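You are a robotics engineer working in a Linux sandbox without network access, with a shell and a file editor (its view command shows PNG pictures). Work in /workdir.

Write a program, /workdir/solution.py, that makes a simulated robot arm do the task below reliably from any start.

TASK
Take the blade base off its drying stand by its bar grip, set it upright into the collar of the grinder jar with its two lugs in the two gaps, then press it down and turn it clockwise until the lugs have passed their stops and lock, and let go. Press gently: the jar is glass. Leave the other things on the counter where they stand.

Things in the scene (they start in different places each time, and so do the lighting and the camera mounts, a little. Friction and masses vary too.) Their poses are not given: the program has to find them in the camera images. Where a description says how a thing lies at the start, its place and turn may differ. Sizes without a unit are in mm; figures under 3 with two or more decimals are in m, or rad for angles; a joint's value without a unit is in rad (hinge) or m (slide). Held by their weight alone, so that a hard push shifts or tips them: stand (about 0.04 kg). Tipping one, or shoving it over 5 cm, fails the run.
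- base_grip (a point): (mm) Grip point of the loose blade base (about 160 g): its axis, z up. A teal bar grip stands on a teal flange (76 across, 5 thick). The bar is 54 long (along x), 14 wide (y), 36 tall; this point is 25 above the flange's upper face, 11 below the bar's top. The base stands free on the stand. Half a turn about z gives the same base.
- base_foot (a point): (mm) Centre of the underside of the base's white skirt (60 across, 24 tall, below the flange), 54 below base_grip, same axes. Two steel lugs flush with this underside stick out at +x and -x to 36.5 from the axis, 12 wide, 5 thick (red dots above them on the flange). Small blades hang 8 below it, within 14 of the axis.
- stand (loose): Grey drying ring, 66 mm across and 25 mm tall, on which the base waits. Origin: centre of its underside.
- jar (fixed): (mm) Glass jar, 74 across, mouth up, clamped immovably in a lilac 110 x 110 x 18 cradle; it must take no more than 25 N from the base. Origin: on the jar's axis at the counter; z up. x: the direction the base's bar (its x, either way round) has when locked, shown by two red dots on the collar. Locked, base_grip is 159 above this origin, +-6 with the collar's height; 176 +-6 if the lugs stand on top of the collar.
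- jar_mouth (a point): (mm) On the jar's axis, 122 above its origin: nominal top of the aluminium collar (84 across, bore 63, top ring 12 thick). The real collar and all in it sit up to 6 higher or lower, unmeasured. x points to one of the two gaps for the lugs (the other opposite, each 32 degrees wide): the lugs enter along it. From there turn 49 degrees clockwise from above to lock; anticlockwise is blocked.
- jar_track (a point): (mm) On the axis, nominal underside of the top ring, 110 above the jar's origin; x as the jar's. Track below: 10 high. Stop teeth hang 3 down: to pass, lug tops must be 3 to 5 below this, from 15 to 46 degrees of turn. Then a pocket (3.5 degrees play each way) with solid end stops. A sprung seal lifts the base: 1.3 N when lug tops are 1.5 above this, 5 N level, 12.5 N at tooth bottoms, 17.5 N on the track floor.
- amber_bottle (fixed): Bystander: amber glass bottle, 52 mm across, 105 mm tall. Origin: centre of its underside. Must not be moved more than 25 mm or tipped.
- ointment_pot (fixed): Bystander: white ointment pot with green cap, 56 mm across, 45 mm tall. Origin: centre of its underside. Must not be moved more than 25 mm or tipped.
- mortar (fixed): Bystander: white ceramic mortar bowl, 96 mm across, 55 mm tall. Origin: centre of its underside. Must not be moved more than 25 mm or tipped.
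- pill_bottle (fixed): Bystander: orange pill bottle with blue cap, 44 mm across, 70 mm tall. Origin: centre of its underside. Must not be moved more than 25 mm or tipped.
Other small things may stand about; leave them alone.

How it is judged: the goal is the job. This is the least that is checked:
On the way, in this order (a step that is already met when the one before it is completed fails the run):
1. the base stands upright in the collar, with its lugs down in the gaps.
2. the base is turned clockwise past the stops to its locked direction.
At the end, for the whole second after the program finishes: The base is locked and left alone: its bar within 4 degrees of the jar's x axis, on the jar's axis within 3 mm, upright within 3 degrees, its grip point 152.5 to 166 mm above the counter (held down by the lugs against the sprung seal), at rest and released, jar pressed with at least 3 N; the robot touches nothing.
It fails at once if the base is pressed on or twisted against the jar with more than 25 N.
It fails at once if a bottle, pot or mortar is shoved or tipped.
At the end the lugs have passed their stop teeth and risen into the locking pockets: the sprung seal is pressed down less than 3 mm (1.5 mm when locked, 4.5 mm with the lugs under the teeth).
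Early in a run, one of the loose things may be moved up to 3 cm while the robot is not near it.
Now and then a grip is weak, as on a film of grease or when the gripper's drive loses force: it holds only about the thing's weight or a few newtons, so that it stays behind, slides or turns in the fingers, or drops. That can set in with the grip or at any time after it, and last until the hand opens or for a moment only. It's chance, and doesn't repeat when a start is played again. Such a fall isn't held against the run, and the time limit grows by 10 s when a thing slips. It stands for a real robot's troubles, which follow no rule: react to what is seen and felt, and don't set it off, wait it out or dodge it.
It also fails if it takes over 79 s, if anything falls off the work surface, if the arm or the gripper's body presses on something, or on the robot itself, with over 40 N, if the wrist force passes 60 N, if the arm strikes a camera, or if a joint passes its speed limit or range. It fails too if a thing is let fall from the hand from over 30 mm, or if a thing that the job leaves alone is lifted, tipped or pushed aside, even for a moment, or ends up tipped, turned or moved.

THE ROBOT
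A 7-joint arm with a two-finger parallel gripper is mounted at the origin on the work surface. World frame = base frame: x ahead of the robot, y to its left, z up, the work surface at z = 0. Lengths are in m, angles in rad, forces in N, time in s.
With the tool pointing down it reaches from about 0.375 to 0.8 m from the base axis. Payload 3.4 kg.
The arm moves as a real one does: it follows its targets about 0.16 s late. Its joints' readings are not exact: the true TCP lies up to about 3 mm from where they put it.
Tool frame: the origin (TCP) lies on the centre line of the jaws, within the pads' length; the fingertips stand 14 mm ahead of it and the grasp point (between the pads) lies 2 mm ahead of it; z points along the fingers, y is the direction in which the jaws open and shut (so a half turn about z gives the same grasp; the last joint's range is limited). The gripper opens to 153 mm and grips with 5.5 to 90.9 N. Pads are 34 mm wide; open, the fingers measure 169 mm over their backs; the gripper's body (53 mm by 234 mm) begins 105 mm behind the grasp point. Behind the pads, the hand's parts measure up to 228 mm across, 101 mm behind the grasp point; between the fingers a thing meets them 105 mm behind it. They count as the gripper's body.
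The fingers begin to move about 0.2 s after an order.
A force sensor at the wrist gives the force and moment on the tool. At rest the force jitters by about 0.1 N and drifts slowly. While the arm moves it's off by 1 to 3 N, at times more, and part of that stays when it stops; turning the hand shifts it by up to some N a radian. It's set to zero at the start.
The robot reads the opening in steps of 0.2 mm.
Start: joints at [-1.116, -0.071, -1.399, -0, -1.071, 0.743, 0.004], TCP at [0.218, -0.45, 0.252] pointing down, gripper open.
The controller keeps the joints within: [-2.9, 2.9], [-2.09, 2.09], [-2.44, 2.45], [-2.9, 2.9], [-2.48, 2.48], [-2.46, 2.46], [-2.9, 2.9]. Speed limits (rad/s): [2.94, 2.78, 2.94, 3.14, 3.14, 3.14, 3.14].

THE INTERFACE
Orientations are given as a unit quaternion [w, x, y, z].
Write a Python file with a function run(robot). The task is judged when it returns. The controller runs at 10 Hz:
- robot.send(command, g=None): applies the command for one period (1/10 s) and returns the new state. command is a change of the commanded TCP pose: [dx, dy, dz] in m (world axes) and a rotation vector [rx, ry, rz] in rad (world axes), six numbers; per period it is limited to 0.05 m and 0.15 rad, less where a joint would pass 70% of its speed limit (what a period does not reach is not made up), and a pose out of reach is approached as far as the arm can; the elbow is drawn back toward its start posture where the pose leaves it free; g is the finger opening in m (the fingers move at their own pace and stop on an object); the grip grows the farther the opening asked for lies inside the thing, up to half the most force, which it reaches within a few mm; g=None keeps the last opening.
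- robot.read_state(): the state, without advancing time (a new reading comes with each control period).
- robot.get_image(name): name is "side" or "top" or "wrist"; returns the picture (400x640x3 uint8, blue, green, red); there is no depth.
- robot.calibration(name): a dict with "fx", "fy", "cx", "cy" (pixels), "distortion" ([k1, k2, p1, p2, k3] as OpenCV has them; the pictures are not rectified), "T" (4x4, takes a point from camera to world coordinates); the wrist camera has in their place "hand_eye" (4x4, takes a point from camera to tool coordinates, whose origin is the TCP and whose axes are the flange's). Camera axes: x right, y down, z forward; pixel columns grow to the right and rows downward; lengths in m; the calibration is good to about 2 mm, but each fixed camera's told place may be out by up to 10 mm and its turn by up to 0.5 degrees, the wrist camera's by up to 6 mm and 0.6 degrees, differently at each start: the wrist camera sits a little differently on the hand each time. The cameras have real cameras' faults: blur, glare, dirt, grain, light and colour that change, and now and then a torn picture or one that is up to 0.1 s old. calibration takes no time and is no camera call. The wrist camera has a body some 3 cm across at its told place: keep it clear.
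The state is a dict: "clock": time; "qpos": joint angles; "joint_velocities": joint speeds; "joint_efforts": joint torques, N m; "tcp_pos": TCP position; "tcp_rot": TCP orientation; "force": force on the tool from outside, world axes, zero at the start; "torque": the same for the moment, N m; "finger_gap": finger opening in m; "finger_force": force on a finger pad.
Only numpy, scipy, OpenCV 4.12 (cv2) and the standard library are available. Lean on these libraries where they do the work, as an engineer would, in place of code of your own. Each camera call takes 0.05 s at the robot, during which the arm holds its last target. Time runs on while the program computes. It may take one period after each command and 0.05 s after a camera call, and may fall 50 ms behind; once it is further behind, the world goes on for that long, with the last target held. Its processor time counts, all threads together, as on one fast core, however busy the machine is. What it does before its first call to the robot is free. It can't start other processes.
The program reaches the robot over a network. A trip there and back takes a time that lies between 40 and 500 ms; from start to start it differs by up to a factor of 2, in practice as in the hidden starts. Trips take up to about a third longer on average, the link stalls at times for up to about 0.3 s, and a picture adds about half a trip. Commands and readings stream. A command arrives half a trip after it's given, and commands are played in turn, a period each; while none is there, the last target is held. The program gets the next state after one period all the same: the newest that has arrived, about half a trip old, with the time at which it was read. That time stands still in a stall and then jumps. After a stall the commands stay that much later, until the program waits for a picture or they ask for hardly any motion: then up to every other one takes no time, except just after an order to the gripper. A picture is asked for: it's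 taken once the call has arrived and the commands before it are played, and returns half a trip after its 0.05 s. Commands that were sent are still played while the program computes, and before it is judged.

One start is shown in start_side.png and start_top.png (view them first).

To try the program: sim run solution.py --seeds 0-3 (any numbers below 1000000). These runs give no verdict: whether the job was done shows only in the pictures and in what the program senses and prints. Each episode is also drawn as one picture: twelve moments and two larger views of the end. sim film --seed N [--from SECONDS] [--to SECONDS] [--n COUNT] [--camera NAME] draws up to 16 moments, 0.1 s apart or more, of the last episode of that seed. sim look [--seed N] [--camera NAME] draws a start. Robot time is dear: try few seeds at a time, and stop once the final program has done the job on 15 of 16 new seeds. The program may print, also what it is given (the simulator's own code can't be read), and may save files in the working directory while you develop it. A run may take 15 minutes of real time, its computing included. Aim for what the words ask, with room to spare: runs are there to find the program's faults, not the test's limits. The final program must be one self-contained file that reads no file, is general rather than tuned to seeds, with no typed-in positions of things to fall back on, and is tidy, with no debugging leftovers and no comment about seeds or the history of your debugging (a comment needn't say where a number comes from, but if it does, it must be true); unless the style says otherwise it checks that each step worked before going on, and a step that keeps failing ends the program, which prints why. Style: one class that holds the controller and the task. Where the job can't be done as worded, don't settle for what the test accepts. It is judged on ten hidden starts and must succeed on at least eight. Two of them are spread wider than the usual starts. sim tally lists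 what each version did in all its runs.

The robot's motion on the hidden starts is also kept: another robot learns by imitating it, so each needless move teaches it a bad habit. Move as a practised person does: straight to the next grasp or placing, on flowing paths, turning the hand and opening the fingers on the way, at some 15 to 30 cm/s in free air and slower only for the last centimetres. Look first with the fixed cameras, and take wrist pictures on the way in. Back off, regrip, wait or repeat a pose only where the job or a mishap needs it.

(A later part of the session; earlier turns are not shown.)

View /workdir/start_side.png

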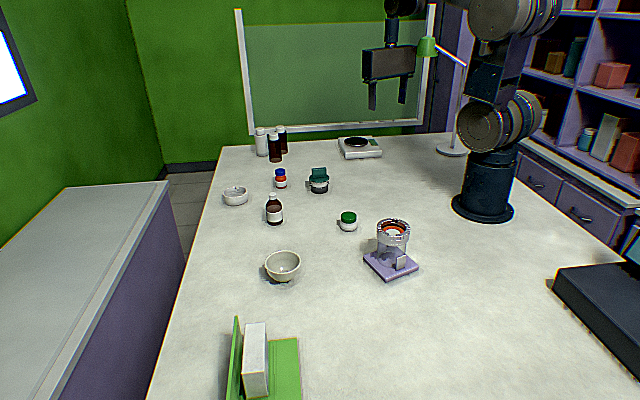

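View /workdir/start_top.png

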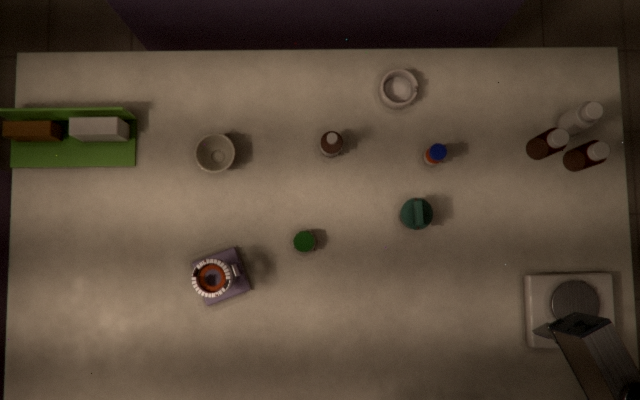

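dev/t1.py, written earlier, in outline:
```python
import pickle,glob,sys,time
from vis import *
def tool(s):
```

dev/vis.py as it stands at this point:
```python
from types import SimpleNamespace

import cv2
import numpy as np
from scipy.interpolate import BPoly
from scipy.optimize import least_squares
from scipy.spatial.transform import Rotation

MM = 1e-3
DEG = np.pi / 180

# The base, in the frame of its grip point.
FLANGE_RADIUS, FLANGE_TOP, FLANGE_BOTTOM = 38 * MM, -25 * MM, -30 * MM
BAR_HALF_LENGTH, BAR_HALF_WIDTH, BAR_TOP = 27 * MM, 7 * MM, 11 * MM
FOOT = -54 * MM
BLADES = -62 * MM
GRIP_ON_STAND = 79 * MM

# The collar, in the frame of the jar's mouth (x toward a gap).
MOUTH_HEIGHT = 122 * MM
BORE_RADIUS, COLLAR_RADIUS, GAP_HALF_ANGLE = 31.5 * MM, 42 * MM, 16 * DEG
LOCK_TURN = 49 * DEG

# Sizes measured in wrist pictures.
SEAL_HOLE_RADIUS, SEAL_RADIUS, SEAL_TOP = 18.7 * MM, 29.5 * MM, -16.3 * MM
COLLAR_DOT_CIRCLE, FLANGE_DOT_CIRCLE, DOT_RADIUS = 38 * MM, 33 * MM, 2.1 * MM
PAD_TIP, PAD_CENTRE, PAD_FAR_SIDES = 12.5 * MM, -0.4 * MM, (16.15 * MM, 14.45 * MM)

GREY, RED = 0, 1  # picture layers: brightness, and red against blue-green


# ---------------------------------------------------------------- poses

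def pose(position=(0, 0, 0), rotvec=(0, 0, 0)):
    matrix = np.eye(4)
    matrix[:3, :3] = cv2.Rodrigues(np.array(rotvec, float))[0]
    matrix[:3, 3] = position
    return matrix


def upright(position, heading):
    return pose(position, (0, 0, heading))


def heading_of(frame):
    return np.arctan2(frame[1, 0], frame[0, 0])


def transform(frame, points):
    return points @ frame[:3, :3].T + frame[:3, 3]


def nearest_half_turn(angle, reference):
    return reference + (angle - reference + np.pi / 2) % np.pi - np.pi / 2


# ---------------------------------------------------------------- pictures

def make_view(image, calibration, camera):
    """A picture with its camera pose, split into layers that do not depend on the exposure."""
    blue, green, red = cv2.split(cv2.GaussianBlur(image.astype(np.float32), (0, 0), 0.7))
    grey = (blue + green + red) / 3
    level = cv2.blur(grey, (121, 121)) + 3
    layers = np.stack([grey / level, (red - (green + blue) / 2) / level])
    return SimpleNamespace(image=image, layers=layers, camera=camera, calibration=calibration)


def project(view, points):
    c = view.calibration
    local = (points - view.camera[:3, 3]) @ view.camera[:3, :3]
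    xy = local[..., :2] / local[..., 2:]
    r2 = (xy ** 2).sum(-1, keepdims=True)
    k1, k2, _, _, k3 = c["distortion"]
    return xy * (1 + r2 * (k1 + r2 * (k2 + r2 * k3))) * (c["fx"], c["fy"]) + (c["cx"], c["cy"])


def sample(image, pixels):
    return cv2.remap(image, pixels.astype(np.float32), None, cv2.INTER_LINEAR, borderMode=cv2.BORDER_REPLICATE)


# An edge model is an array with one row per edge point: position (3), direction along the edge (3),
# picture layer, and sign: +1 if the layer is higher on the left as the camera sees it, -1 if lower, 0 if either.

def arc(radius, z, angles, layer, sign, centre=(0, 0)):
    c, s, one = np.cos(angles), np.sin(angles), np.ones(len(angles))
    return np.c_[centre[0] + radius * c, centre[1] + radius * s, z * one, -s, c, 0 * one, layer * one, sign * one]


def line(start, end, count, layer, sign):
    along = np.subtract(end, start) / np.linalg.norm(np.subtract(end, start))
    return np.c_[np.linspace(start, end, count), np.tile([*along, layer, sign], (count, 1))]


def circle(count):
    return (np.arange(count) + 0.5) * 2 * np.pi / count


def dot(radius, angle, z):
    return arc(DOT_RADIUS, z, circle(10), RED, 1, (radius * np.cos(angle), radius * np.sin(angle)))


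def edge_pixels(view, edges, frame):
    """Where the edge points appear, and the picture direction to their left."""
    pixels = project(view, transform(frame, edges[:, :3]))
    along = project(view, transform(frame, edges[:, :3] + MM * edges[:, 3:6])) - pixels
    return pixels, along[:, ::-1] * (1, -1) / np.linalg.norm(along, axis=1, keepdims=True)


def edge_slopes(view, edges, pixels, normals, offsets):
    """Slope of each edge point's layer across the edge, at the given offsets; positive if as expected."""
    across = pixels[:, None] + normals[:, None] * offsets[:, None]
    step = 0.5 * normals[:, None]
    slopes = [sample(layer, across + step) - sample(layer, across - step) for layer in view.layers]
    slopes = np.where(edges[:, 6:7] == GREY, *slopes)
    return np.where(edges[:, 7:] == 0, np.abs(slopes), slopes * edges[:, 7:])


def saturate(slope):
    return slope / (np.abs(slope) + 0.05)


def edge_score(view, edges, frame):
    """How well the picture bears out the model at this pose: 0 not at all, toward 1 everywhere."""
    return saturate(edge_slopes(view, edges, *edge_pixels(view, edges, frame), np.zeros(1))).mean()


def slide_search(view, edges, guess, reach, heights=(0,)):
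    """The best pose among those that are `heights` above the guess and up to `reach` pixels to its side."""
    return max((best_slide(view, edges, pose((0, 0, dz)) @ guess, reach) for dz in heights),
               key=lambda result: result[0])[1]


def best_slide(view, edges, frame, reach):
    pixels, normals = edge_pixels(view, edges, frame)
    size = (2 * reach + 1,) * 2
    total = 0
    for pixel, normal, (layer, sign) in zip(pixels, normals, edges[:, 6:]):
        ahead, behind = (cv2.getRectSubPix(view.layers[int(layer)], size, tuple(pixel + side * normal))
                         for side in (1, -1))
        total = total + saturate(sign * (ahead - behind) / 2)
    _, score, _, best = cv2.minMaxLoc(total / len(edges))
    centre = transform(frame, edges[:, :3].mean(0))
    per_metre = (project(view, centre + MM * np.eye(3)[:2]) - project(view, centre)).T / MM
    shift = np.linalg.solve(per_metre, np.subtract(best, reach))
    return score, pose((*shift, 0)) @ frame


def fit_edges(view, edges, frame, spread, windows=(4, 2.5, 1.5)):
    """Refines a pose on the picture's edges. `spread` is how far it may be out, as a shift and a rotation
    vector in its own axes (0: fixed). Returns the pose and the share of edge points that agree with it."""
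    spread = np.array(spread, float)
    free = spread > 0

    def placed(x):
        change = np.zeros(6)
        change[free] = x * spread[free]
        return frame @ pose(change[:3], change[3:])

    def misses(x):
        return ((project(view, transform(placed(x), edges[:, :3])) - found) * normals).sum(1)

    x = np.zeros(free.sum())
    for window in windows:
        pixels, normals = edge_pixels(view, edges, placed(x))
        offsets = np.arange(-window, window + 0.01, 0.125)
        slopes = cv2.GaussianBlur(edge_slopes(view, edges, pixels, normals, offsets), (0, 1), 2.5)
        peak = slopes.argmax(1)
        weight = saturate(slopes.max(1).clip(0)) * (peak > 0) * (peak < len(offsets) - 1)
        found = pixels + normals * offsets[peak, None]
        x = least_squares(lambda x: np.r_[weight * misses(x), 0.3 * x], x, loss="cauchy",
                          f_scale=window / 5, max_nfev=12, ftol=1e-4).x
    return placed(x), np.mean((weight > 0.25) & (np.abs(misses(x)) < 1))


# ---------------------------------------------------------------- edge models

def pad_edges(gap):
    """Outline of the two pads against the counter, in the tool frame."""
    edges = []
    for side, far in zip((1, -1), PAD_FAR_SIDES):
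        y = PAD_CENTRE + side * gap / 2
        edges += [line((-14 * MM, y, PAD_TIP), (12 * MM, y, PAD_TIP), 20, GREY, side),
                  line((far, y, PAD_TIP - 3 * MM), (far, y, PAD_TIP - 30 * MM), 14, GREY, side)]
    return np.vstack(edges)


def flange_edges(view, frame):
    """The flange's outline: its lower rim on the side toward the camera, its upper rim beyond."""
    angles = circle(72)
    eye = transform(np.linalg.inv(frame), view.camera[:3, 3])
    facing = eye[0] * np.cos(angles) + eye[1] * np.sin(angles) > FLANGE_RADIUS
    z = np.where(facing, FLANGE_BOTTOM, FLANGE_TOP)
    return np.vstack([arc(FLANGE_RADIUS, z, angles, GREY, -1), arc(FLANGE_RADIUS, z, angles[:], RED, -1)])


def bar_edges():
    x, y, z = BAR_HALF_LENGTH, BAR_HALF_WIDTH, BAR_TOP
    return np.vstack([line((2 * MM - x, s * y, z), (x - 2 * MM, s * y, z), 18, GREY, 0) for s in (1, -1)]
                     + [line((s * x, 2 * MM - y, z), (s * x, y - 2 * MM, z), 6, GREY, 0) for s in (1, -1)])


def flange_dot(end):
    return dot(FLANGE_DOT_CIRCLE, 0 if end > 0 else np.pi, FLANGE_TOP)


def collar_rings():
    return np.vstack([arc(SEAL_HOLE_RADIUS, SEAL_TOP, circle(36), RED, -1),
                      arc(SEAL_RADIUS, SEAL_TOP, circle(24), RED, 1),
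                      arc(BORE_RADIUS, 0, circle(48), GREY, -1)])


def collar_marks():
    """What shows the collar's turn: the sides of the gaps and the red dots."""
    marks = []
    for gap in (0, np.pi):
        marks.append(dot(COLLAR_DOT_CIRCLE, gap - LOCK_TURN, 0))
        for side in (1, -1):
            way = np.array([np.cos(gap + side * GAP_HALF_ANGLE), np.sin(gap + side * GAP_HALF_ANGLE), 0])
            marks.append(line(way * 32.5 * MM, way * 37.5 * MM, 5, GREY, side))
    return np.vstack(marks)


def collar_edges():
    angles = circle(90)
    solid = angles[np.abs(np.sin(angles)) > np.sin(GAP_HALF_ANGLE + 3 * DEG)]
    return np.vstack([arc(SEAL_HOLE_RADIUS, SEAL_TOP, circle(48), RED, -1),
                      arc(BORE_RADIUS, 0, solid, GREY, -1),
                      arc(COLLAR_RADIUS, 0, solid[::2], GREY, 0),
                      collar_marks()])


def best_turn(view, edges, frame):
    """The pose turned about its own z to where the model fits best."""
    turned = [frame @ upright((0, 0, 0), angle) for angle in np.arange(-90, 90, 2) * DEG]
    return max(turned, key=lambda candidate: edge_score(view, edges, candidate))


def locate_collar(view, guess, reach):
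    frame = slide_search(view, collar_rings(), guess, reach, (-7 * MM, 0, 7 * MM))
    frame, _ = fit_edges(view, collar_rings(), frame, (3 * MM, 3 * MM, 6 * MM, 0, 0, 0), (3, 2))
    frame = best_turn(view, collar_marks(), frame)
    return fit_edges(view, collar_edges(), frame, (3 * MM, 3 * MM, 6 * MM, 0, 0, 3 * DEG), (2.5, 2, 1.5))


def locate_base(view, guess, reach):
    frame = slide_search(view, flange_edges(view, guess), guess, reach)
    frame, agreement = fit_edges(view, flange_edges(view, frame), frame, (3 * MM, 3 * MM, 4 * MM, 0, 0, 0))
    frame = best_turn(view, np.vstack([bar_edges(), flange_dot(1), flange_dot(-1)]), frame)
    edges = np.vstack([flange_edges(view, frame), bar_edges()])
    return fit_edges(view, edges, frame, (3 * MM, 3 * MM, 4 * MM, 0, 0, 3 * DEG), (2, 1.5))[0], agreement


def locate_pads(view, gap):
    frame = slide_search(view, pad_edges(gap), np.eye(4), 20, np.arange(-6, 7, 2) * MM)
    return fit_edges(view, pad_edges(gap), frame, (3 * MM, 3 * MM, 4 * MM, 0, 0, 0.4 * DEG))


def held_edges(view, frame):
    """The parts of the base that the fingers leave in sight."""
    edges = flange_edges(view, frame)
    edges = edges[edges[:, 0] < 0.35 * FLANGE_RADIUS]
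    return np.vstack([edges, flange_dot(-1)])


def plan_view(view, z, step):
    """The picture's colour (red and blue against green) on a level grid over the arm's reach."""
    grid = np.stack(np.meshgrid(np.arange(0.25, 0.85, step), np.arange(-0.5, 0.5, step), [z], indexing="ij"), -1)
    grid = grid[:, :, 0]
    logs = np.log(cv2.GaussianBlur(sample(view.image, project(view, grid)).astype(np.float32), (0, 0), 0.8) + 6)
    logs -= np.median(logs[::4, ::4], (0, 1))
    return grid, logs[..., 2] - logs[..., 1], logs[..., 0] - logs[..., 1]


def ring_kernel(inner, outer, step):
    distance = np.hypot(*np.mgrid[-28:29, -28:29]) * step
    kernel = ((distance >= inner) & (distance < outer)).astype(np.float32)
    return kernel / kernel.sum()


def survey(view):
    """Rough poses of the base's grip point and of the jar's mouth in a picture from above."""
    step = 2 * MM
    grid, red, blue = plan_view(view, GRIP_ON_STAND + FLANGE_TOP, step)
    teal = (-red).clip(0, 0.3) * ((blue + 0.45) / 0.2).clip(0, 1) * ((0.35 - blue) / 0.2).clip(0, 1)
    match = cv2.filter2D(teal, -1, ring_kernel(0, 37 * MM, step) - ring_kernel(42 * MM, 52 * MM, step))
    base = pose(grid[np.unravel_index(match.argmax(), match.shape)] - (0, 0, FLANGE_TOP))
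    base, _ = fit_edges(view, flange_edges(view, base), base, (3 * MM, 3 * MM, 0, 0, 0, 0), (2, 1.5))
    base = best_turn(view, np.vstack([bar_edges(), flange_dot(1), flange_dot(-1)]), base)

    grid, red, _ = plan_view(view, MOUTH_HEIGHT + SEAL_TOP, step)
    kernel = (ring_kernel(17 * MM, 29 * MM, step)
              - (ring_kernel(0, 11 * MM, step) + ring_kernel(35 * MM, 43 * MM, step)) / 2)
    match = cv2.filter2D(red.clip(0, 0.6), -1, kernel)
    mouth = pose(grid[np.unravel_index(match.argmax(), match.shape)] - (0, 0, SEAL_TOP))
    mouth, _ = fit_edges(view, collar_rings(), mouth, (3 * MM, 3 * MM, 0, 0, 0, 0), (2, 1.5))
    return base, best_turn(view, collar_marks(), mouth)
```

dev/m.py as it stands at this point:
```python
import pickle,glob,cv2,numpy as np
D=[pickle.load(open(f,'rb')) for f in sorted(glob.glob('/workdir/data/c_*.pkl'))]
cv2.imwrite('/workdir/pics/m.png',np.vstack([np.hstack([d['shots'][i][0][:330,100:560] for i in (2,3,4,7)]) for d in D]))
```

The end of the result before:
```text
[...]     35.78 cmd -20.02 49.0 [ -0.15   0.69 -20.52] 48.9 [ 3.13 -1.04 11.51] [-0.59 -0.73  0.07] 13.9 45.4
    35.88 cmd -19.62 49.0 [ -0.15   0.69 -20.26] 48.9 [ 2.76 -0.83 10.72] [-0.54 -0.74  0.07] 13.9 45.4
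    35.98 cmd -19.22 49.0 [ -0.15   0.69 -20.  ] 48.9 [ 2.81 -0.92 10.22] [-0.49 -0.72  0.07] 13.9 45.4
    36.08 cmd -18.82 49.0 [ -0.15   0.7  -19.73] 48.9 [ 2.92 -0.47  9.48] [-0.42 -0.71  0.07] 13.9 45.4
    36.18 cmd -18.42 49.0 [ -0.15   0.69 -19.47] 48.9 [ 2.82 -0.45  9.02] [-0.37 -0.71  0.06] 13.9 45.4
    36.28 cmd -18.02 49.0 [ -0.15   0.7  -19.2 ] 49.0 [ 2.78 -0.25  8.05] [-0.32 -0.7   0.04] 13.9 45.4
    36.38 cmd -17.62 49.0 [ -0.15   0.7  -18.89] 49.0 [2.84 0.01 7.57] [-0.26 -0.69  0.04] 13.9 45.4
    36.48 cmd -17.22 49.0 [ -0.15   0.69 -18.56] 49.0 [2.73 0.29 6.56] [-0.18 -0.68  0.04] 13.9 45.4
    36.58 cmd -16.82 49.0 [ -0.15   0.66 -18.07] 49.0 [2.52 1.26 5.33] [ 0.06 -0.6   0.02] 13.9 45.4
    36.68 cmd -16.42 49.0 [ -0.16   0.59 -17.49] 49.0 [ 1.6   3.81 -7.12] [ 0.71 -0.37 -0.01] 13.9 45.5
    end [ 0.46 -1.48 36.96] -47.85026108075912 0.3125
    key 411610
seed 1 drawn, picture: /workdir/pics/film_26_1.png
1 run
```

```bash
cd /workdir/dev; python3 - <<'E'
s=open('vis.py').read()
s=s.replace("FLANGE_BOTTOM = 38 *","FLANGE_BOTTOM = 37.6 *").replace("= 12.5 * MM, -0.4","= 11.5 * MM, -0.4").replace("= 38 * MM, 33 * MM","= 38.4 * MM, 33 * MM").replace("-16.3 * MM","-16.4 * MM")
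s=s.replace('''    edges = edges[edges[:, 0] < 0.35 * FLANGE_RADIUS]
    return np.vstack([edges, flange_dot(-1)])''','''    edges = edges[(edges[:, 0] < 8 * MM) | (edges[:, 1] < -25 * MM)]
    ends = bar_edges()
    return np.vstack([edges, ends[np.abs(ends[:, 0]) > BAR_HALF_LENGTH - MM], flange_dot(-1)])''')
open('vis.py','w').write(s)
E
cat > t5.py <<'E'
from t1 import *
HD=pose(rotvec=(np.pi,0,0)); out=[]
for f in sorted(glob.glob('/workdir/data/r_*.pkl')):
    d=pickle.load(open(f,'rb'));c=d['cal']['wrist']; sh=d['shots']
    F,a=locate_pads(make_view(sh[0][1],c,c['hand_eye']),.153); H=np.linalg.inv(F)@c['hand_eye']
    v=make_view(sh[2][1],c,tool(sh[2][2])@H); B,J=survey(make_view(sh[1][1],d['cal']['top'],d['cal']['top']['T'])); B,a=locate_base(v,B,60)
    s=[s for _,_,s in d['log'] if s['finger_force']>20][0]
    print(f,B[:3,3]/MM,'expected',(np.linalg.inv(tool(s))@B)[:3,3]/MM)
    T=tool(sh[3][2]); v=make_view(sh[3][1],c,T@H); G=T@HD@pose((0,0,.008)); row=[]
    for p in (0,3):
        Hd,a=fit_edges(v,held_edges(v,G),G,(3*MM,1*MM,3*MM,0,p*DEG,0)); h=np.linalg.inv(T)@Hd
        print(h[:3,3]/MM,Rotation.from_matrix((HD@h)[:3,:3]).as_rotvec()/DEG,a); row.append(crop(v,held_edges(v,G),Hd,100,3))
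    out.append(np.hstack(row))
cv2.imwrite('/workdir/pics/m.png',np.vstack(out))
E
python3 t5.py
```

View /workdir/pics/m.png

```text
/workdir/data/r_411610.pkl [635.45 188.82  78.  ] expected [ 0.57  0.36 -6.61]
[ 1.9  -0.22 -4.97] [-0. -0. -0.] 0.4915254237288136
[ 0.49 -0.14 -6.6 ] [-0.   -2.89  0.  ] 0.5084745762711864
/workdir/data/r_433942.pkl [ 524.5  -205.22   77.74] expected [-0.41  0.6  -9.46]
[ -0.11  -0.22 -10.23] [-0. -0.  0.] 0.7542372881355932
[  0.21  -0.21 -10.33] [-0.    0.94  0.  ] 0.7711864406779662
```

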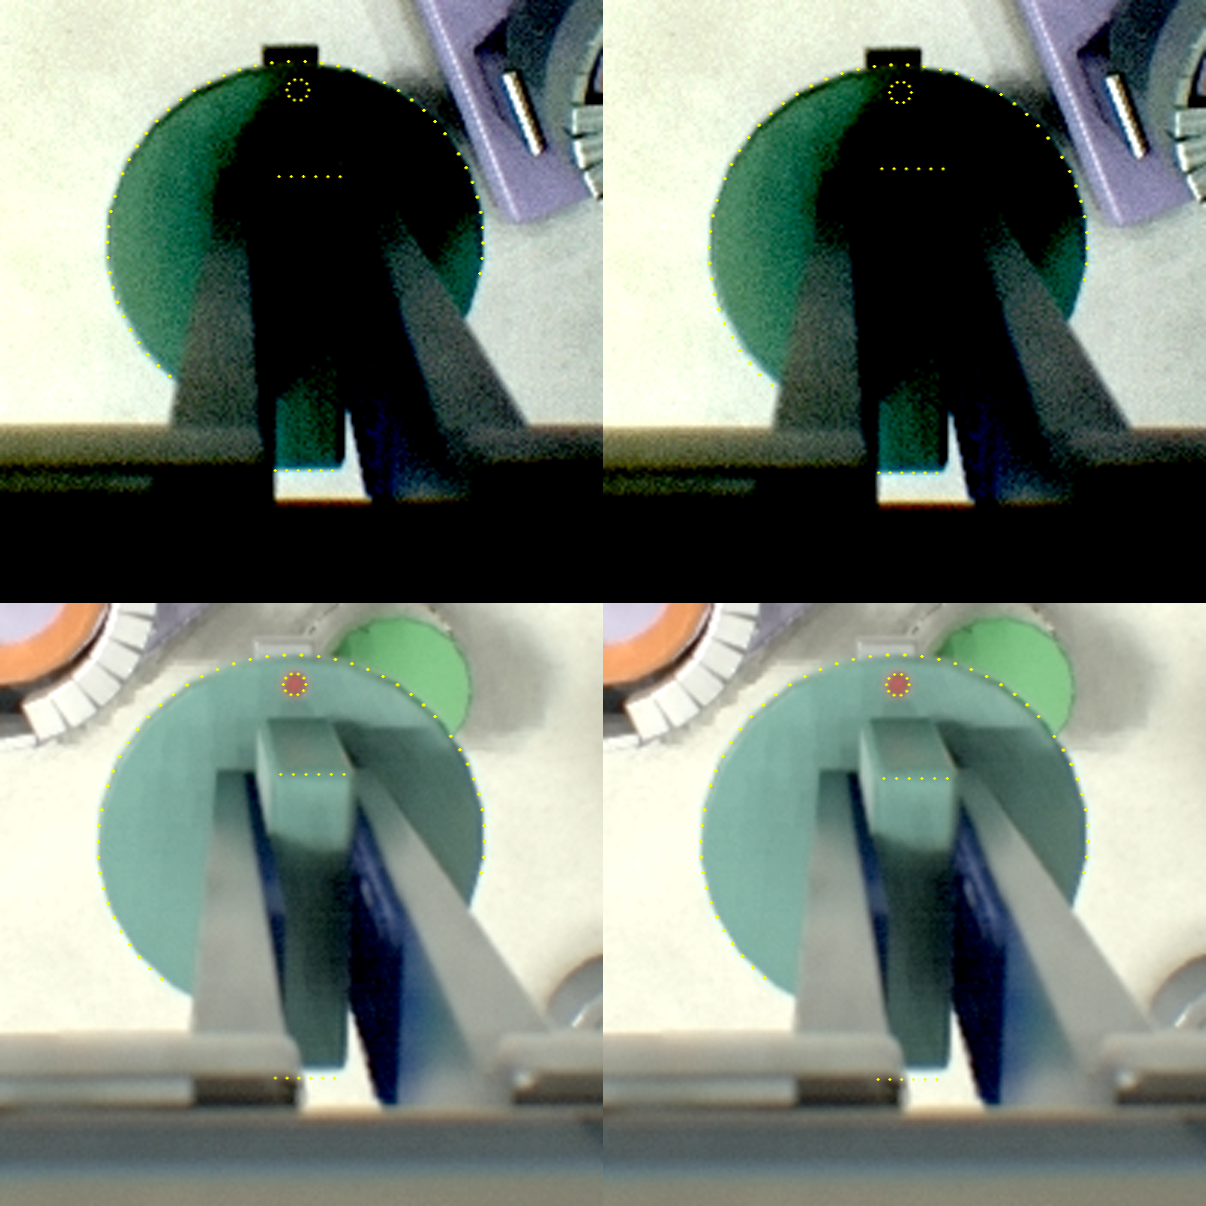

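```bash
cd /workdir/dev; cat > ctl.py <<'E'


# ---------------------------------------------------------------- the robot's work

def hand_down(position, heading):
    return upright(position, heading) @ HAND_DOWN


def turn_between(start, end):
    return Rotation.from_matrix(end[:3, :3] @ start[:3, :3].T).as_rotvec()


def ease(share):
    return share * share * (3 - 2 * share)


def plan_path(start, goal, via, speed):
    """Tool poses, one per period, along the Bezier curve that the via points shape, with soft ends."""
    curve = BPoly(np.array([start[:3, 3], *via, goal[:3, 3]])[:, None], [0, 1])(np.linspace(0, 1, 80))
    run = np.cumsum(np.r_[0, np.linalg.norm(np.diff(curve, axis=0), axis=1) + 1e-9])
    turn = turn_between(start, goal)
    peak = min(speed, np.sqrt(ACCELERATION * run[-1]))
    ramp = max(peak / ACCELERATION, PERIOD)
    count = int(np.ceil(max(run[-1] / peak + ramp, np.linalg.norm(turn) / TURN_SPEED) / PERIOD))
    time = (np.arange(count) + 0.5) * PERIOD
    pace = ease((np.minimum(time, count * PERIOD - time) / ramp).clip(0, 1))
    for index, share in enumerate(np.cumsum(pace) / pace.sum(), 1):
        target = pose(rotvec=turn * ease(index / count)) @ start
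        target[:3, 3] = [np.interp(share * run[-1], run, axis) for axis in curve.T]
        yield target


class BladeBaseFitter:
    def __init__(self, robot):
        self.robot = robot
        self.state = robot.read_state()
        self.fresh = True
        self.target = self.tool()
        self.cameras = {name: robot.calibration(name) for name in ("top", "wrist")}
        self.hand_eye = self.cameras["wrist"]["hand_eye"]

    # ------------------------------------------------------------ controller

    def tool(self):
        return pose(self.state["tcp_pos"], Rotation.from_quat(self.state["tcp_rot"], scalar_first=True).as_rotvec())

    def step(self, target=None, gap=None):
        target = self.target if target is None else target
        clock = self.state["clock"]
        self.state = self.robot.send(np.r_[target[:3, 3] - self.target[:3, 3], turn_between(self.target, target)], gap)
        self.target = target
        self.fresh = self.state["clock"] > clock

    def wait(self, periods, gap=None):
        for _ in range(periods):
            self.step(gap=gap)

    def move(self, goal, via=(), speed=TRAVEL_SPEED, gap=None, carrying=False):
        for target in plan_path(self.target, goal, via, speed):
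            self.step(target, gap)
            if carrying and not self.holding():
                return False
        return True

    def holding(self):
        return self.state["finger_gap"] > 2 * BAR_HALF_WIDTH - 3 * MM

    def look(self):
        self.wait(3)
        image = self.robot.get_image("wrist")
        self.state = self.robot.read_state()
        self.target = pose(self.state["tcp_pos"] - self.target[:3, 3]) @ self.target
        return make_view(image, self.cameras["wrist"], self.tool() @ self.hand_eye)

    def tare(self):
        self.zero = np.r_[self.state["force"], self.state["torque"]]

    def wrench(self):
        return np.r_[self.state["force"], self.state["torque"]] - self.zero

    # ------------------------------------------------------------ task

    def calibrate(self):
        c = self.cameras
        pads, a = locate_pads(make_view(self.robot.get_image("wrist"), c["wrist"], self.hand_eye), self.state["finger_gap"])
        print('pads', pads[:3, 3] / MM, a)
        self.hand_eye = np.linalg.inv(pads) @ self.hand_eye

    def pick(self, base):
        h = nearest_half_turn(heading_of(base), np.pi)
        hover = base[:3, 3] + (0, 0, HOVER)
        self.move(hand_down(hover, h), [np.r_[(hover + self.target[:3, 3])[:2] / 2, self.target[2, 3]]], gap=LOOK_GAP)
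        base, a = locate_base(self.look(), base, 60)
        print('base', base[:3, 3] / MM, heading_of(base) / DEG, a)
        base = upright(base[:3, 3], nearest_half_turn(heading_of(base), h))
        p = base[:3, 3] - (0, 0, GRASP_DEPTH)
        self.move(hand_down(p, heading_of(base)), [p + (0, 0, 0.06), p + (0, 0, 0.03)], 0.16, gap=OPEN_GAP)
        self.wait(1)
        for _ in range(12):
            self.step(gap=0.0)
            if self.state["finger_force"] > 1:
                break
        self.step()
        offset = transform(np.linalg.inv(self.tool()), base[:3, 3])
        self.hold = pose((offset[0], 0, offset[2])) @ HAND_DOWN
        print('grip', offset / MM, self.state['finger_gap'], self.state['finger_force'])
        return self.holding()

    def viewpoint(self):
        here, mouth = self.target[:3, 3], self.mouth[:3, 3]
        options = []
        for heading in np.linspace(heading_of(self.mouth), heading_of(self.target), 5):
            for bearing in np.arange(-75, 76, 15) * DEG:
                ahead = transform(hand_down((0, 0, 0), heading), np.array((0.021 - 0.1 * np.cos(bearing), -0.004 + 0.1 * np.sin(bearing), 0)))
                spot = np.r_[(mouth - ahead)[:2], CARRY_HEIGHT]
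                cost = np.linalg.norm((spot - here)[:2]) + np.linalg.norm(ahead) + 0.03 * abs(heading - heading_of(self.mouth))
                options.append((cost, hand_down(spot, heading)))
        return min(options, key=lambda option: option[0])[1]

    def carry(self):
        above = np.r_[self.target[:2, 3], CARRY_HEIGHT]
        if not self.move(self.viewpoint(), [above, above], carrying=True):
            return False
        view = self.look()
        self.tare()
        mouth, a = locate_collar(view, self.mouth, 35)
        self.mouth = upright(mouth[:3, 3], nearest_half_turn(heading_of(mouth), heading_of(self.mouth)))
        print('mouth', mouth[:3, 3] / MM, heading_of(mouth) / DEG, a)
        guess = self.tool() @ self.hold
        held, a = fit_edges(view, held_edges(view, guess), guess, (3 * MM, 1 * MM, 3 * MM, 0, 0, 0))
        hold = np.linalg.inv(self.tool()) @ held
        print('hold', hold[:3, 3] / MM, a)
        self.hold = pose((hold[:3, 3] + self.hold[:3, 3]) / 2) @ HAND_DOWN
        return self.holding()

    def placed(self, height, turn=0):
        return pose(self.trim) @ self.mouth @ upright((0, 0, height - FOOT), -turn) @ np.linalg.inv(self.hold)

    def foot(self):
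        return transform(self.tool() @ self.hold, np.array((0, 0, FOOT))) - self.mouth[:3, 3]

    def give_way(self):
        side = self.wrench()[:2]
        size = np.linalg.norm(side)
        if size > SIDE_FORCE and self.fresh:
            self.trim[:2] += side * (1 - SIDE_FORCE / size) * 0.02 * MM

    def seat(self):
        self.trim = np.zeros(3)
        height = 5 * MM
        goal = self.placed(height)
        above = np.r_[goal[:2, 3], CARRY_HEIGHT]
        if not self.move(goal, [above, above], 0.2, carrying=True):
            return False
        free = []
        count = 0
        while height > SEAL_HEIGHT:
            count += 1
            if self.fresh:
                beyond = max(height - 2 * MM, -3 * MM - height, 0)
                height -= min(0.3 * MM + 0.3 * beyond + (0.4 * beyond if height < 0 else 0), 2 * MM)
                if count > 3 and self.foot()[2] > 0:
                    self.trim[:2] -= 0.15 * self.foot()[:2]
            if self.foot()[2] < -2 * MM:
                self.give_way()
                free.append(self.wrench()[2])
            self.step(self.placed(height))
            if self.wrench()[2] > 2.5 and count > 3:
                print('miss', self.foot() / MM, self.wrench())
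                self.step(self.placed(5 * MM))
                self.wait(5)
                return False
            if height < -9 * MM and hasattr(self, 'probe'):
                self.probe(height)
        self.zero[2] += np.median(free)
        print('free', np.median(free), len(free))
        self.height = height
        return True

    def lock(self):
        heights = [self.height] * 4
        for _ in range(40):
            short = PRESS_FORCE - self.wrench()[2]
            if abs(short) < 0.6 and abs(heights[-1] - heights[-4]) < 0.4 * MM:
                break
            goal = heights[-4] - short / PRESS_STIFFNESS
            heights.append(heights[-1] + self.fresh * np.clip(0.6 * (goal - heights[-1]), -0.8 * MM, 0.8 * MM))
            self.give_way()
            self.step(self.placed(heights[-1]))
        height = heights[-1]
        print('pressed', len(heights) - 4, height / MM, self.foot() / MM, self.wrench())
        for share in np.r_[np.linspace(0, 1, 23)[1:], 1, 1]:
            height += np.clip(self.wrench()[2] - PRESS_FORCE, -2, 2) * 0.04 * MM * self.fresh
            self.give_way()
            self.step(self.placed(height, LOCK_TURN * ease(share)))
            w = self.wrench()
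            if w[2] < 12.5 or abs(w[5]) > 0.45 or abs(self.state['finger_gap'] - 0.014) > 0.001:
                print('turn stopped', share, w, self.state['finger_gap'])
                return False
        print('turned', self.foot() / MM, self.wrench())
        for _ in range(7):
            height += 0.65 * MM
            self.step(self.placed(height, LOCK_TURN))
        self.wait(3)
        print('eased', self.foot() / MM, self.wrench())
        self.wait(4, OPEN_GAP)
        self.move(pose((0, 0, 0.06)) @ self.target)
        return True

    def run(self):
        np.set_printoptions(precision=2, suppress=True)
        c = self.cameras
        self.calibrate()
        base, mouth = survey(make_view(self.robot.get_image("top"), c["top"], c["top"]["T"]))
        self.mouth = upright(mouth[:3, 3], nearest_half_turn(heading_of(mouth), 205 * DEG))
        ok = self.pick(base) and self.carry() and self.seat() and self.lock()
        print('OK' if ok else 'FAILED', self.state['clock'])
        if not ok:
            self.wait(10)
        self.robot.get_image('wrist')


def run(robot):
    BladeBaseFitter(robot).run()
E
python3 - <<'E'
s=open('vis.py').read()
s=s.replace('''GREY, RED = 0, 1''','''SEAL_HEIGHT = -15.5 * MM
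PERIOD = 0.1
TRAVEL_SPEED, ACCELERATION, TURN_SPEED = 0.28, 0.5, 0.8
HOVER, GRASP_DEPTH, CARRY_HEIGHT = 85 * MM, 8 * MM, 205 * MM
LOOK_GAP, OPEN_GAP = 70 * MM, 40 * MM
PRESS_FORCE, PRESS_STIFFNESS, SIDE_FORCE = 15.3, 2.1 / MM, 2.0
HAND_DOWN = np.diag([1.0, -1.0, -1.0, 1.0])
GREY, RED = 0, 1''')
open('vis.py','w').write(s)
E
cat > probe.py <<'E'

def probe(self,height):
    if getattr(self,'probed',0): return
    self.probed=1
    t0=self.trim.copy(); res=[]
    for d in ((1,0),(-1,0),(0,1),(0,-1)):
        u=self.mouth[:3,:3]@(*d,0); self.trim=t0.copy()
        if len(res)==2: t0=t0+self.mouth[:3,0]*(res[0]-res[1])/2*MM; self.trim=t0.copy()
        for i in range(4): self.step(self.placed(height))
        f0=self.state['force']; r=[]
        for i in range(22):
            self.trim=self.trim+u*0.25*MM; self.step(self.placed(height))
            r.append((self.foot()@u/MM,-(self.state['force']-f0)@u))
            if r[-1][1]>2: break
        res.append(r[-1][0])
    self.trim=t0+self.mouth[:3,1]*(res[2]-res[3])/2*MM
    for i in range(5): self.step(self.placed(height))
    print('PROBE',np.array(res),'centre',np.array([res[0]-res[1],res[2]-res[3]])/2)
BladeBaseFitter.probe=probe
E
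cat vis.py ctl.py probe.py wrap.py > x3.py; cd ..; sim run dev/x3.py --seeds 1-8
```

```text
seed 1: ran (26.69 s, 0.07 s of it while the program computed)
  peaks (forces smoothed over 0.04 s; joint_speed as a share of its limit): {'wrist_N': 13.58, 'joint_speed': 0.44}
  printed:
    pads [ 4.37  3.46 -0.11] 1.0
    base [635.44 188.81  77.4 ] 2.7017453370310127 0.5416666666666666
    grip [ 1.03 -0.26 -8.17] 0.013888 45.43873071670532
    mouth [530.87 -89.89 120.08] -104.53132841692202 0.7875647668393783
    hold [ 2.22 -0.26 -7.19] 0.4745762711864407
    PROBE [2.03 1.25 1.8  1.37] centre [0.39 0.22]
    free -0.10525263549897845 10
    pressed 15 -24.550176884634805 [  0.22  -0.29 -23.19] [-3.89  1.95 14.84  0.29  0.74 -0.01]
    turned [  1.18  -0.38 -23.38] [-0.41  0.55 15.22 -0.05  0.13  0.07]
    eased [  1.19  -0.38 -20.54] [-0.29  0.39  8.04 -0.05  0.12  0.04]
    OK 25.1917
    key 411610
seed 2: ran (25.57 s, 0.08 s of it while the program computed)
  peaks (forces smoothed over 0.04 s; joint_speed as a share of its limit): {'wrist_N': 13.7, 'joint_speed': 0.21}
  printed:
    pads [ 5.93 -1.93  1.01] 1.0
    base [458.48 -41.18  75.93] 14.054509889808662 0.8194444444444444
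    grip [ 0.95 -0.63 -7.94] 0.013888 45.449822545051575
    mouth [580.89 167.78 120.36] -138.47683436012065 0.9326424870466321
    hold [ 1.81  0.01 -7.1 ] 0.7203389830508474
    PROBE [ 3.04 -0.46  1.48  1.52] centre [ 1.75 -0.02]
    free -0.1729176276502289 10
    pressed 20 -26.819326573270548 [ -1.06  -0.94 -25.43] [-2.88  1.64 14.87  0.35  0.84  0.  ]
    turned [  0.01  -0.25 -25.51] [ 0.59 -0.45 15.02 -0.1   0.13  0.07]
    eased [  0.02  -0.25 -23.26] [ 0.72 -0.15  9.35 -0.06 -0.01  0.05]
    OK 23.9417
    key 426696
seed 3: ran (25.12 s, 0.07 s of it while the program computed)
  peaks (forces smoothed over 0.04 s; joint_speed as a share of its limit): {'wrist_N': 13.97, 'joint_speed': 0.18}
  printed:
    pads [ 1.48 -0.49 -2.16] 1.0
    base [ 568.4  -210.08   78.49] 20.24758274874854 0.8125
    grip [ 1.03 -0.39 -8.46] 0.013888 45.386366844177246
    mouth [455.24 155.24 121.02] -119.39844205796321 0.8652849740932642
    hold [ 1.2  -0.11 -9.  ] 0.923728813559322
    PROBE [1.45 1.84 1.46 1.68] centre [-0.19 -0.11]
    free 0.05039772910096807 10
    pressed 11 -22.2277388093194 [ -0.5    0.43 -21.  ] [-3.4  -0.7  14.73 -0.24  0.95 -0.  ]
    turned [  1.07   1.33 -21.12] [ 0.18  0.04 14.97 -0.2   0.13  0.07]
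    eased [  1.06   1.33 -18.62] [ 0.49  0.18  8.45 -0.18 -0.02  0.04]
    OK 23.525
    key 439095
seed 4: ran (26.42 s, 0.08 s of it while the program computed)
  peaks (forces smoothed over 0.04 s; joint_speed as a share of its limit): {'wrist_N': 13.85, 'joint_speed': 0.24}
  printed:
    pads [ 0.38 -0.64  4.81] 1.0
    base [599.02 255.18  77.39] 30.182516022195053 0.9236111111111112
    grip [ 0.94  0.08 -8.11] 0.013888 45.4489141702652
    mouth [474.49 -58.01 119.16] -139.44231033262514 0.8963730569948186
    hold [ 1.39 -0.18 -9.11] 0.7796610169491526
    PROBE [0.84 2.37 1.8  1.32] centre [-0.76  0.24]
    free 0.27993100225112466 10
    pressed 12 -21.43215024281976 [  0.42   0.32 -20.09] [-3.06  0.78 14.89  0.1   0.85  0.01]
    turned [  2.     0.65 -20.19] [-0.94 -0.41 15.14 -0.14  0.16  0.09]
    eased [  2.01   0.66 -17.54] [-0.7  -0.6   8.58 -0.16  0.1   0.06]
    OK 24.9
    key 413349
seed 5: ran (26.42 s, 0.07 s of it while the program computed)
  peaks (forces smoothed over 0.04 s; joint_speed as a share of its limit): {'wrist_N': 13.31, 'joint_speed': 0.35}
  printed:
    pads [-2.31 -2.14  3.25] 1.0
    base [436.31 277.54  80.56] -2.7856679933093402 0.7152777777777778
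    grip [ 0.25 -0.98 -7.9 ] 0.013888 45.43290853500366
    mouth [ 558.14 -190.73  121.44] -130.61745006541332 0.7823834196891192
    hold [ 1.01 -0.25 -8.19] 0.7457627118644068
    PROBE [1.46 1.32 2.43 0.71] centre [0.07 0.86]
    free -0.0979841782211317 11
    pressed 10 -20.659012420136737 [  0.41  -0.57 -19.61] [-2.81  1.16 14.72  0.29  0.79 -0.01]
    turned [  2.06  -0.82 -19.7 ] [-0.16  0.3  14.75 -0.08  0.19  0.09]
    eased [  2.07  -0.82 -17.43] [-0.1   0.06  8.97 -0.11  0.09  0.06]
    OK 24.85
    key 423746
seed 6: ran (25.27 s, 0.09 s of it while the program computed)
  peaks (forces smoothed over 0.04 s; joint_speed as a share of its limit): {'wrist_N': 13.94, 'joint_speed': 0.23}
  printed:
    pads [ 2.12 -2.27 -3.94] 1.0
    base [ 524.71 -160.52   75.75] 54.35443956370878 0.8680555555555556
    grip [ 0.41  0.45 -8.17] 0.013888 45.44623374938965
    mouth [512.96 145.67 114.82] -127.78757672334869 0.9326424870466321
    hold [ 0.65 -0.55 -7.35] 0.6694915254237288
    PROBE [1.74 1.17 1.99 1.17] centre [0.29 0.41]
    free -0.12726092336675165 9
    pressed 15 -24.93317827312254 [  0.17  -0.03 -23.46] [-2.87 -0.75 14.78 -0.26  0.76  0.  ]
    turned [  1.15   0.61 -23.72] [-0.17  0.44 15.51 -0.15  0.22  0.05]
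    eased [  1.14   0.61 -21.16] [-0.1   0.74  8.58 -0.18  0.1   0.02]
    OK 23.7
    key 448893
seed 7: ran (23.57 s, 0.08 s of it while the program computed)
  peaks (forces smoothed over 0.04 s; joint_speed as a share of its limit): {'wrist_N': 14.26, 'joint_speed': 0.2}
  printed:
    pads [ 2.02  0.71 -1.15] 1.0
    base [ 498.66 -181.86   78.14] -21.421958547218747 0.8263888888888888
    grip [ 0.38 -0.81 -8.23] 0.013888 45.44576168060303
    mouth [459.38 226.43 118.42] -133.5858844221874 0.8238341968911918
    hold [ 0.43 -0.05 -7.84] 0.711864406779661
    PROBE [ 1.19 -1.22  0.47  0.61] centre [ 1.2  -0.07]
    free 0.11524728044432209 9
    pressed 11 -23.204302551066085 [ -1.19  -0.7  -21.5 ] [-1.92  0.32 14.93  0.13  0.46  0.  ]
    turned [ -0.48  -0.38 -21.77] [ 0.18  0.03 15.11 -0.01  0.05  0.08]
    eased [ -0.47  -0.38 -19.54] [ 0.51  0.18  9.69  0.02 -0.06  0.06]
    OK 21.8833
    key 407285
seed 8: ran (25.07 s, 0.07 s of it while the program computed)
  peaks (forces smoothed over 0.04 s; joint_speed as a share of its limit): {'wrist_N': 14.24, 'joint_speed': 0.21}
  printed:
    pads [ 3.34  0.98 -0.87] 1.0
    base [ 489.75 -247.89   76.08] -15.807287279091215 0.8263888888888888
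    grip [ 0.46 -0.6  -8.07] 0.013888 45.44962227344513
    mouth [406.34 155.48 117.47] -110.79289770842762 0.9533678756476683
    hold [ 0.63 -0.08 -9.39] 0.7372881355932204
    PROBE [1.32 2.   1.35 1.8 ] centre [-0.34 -0.22]
    free 0.14225491296056902 10
    pressed 14 -23.750727256526996 [ -0.24   0.7  -22.57] [-3.21 -1.12 14.84 -0.34  0.81  0.  ]
    turned [  1.2    1.19 -22.7 ] [-0.59 -1.4  15.05 -0.13  0.15  0.09]
    eased [  1.2    1.19 -19.95] [-0.07 -1.36  7.9  -0.1   0.04  0.06]
    OK 23.5417
    key 445604
seed 1 drawn, picture: /workdir/pics/film_34_1.png
seed 2 drawn, picture: /workdir/pics/film_34_2.png
seed 3 drawn, picture: /workdir/pics/film_34_3.png
seed 4 drawn, picture: /workdir/pics/film_34_4.png
seed 5 drawn, picture: /workdir/pics/film_34_5.png
seed 6 drawn, picture: /workdir/pics/film_34_6.png
seed 7 drawn, picture: /workdir/pics/film_34_7.png
seed 8 drawn, picture: /workdir/pics/film_34_8.png
8 run
```

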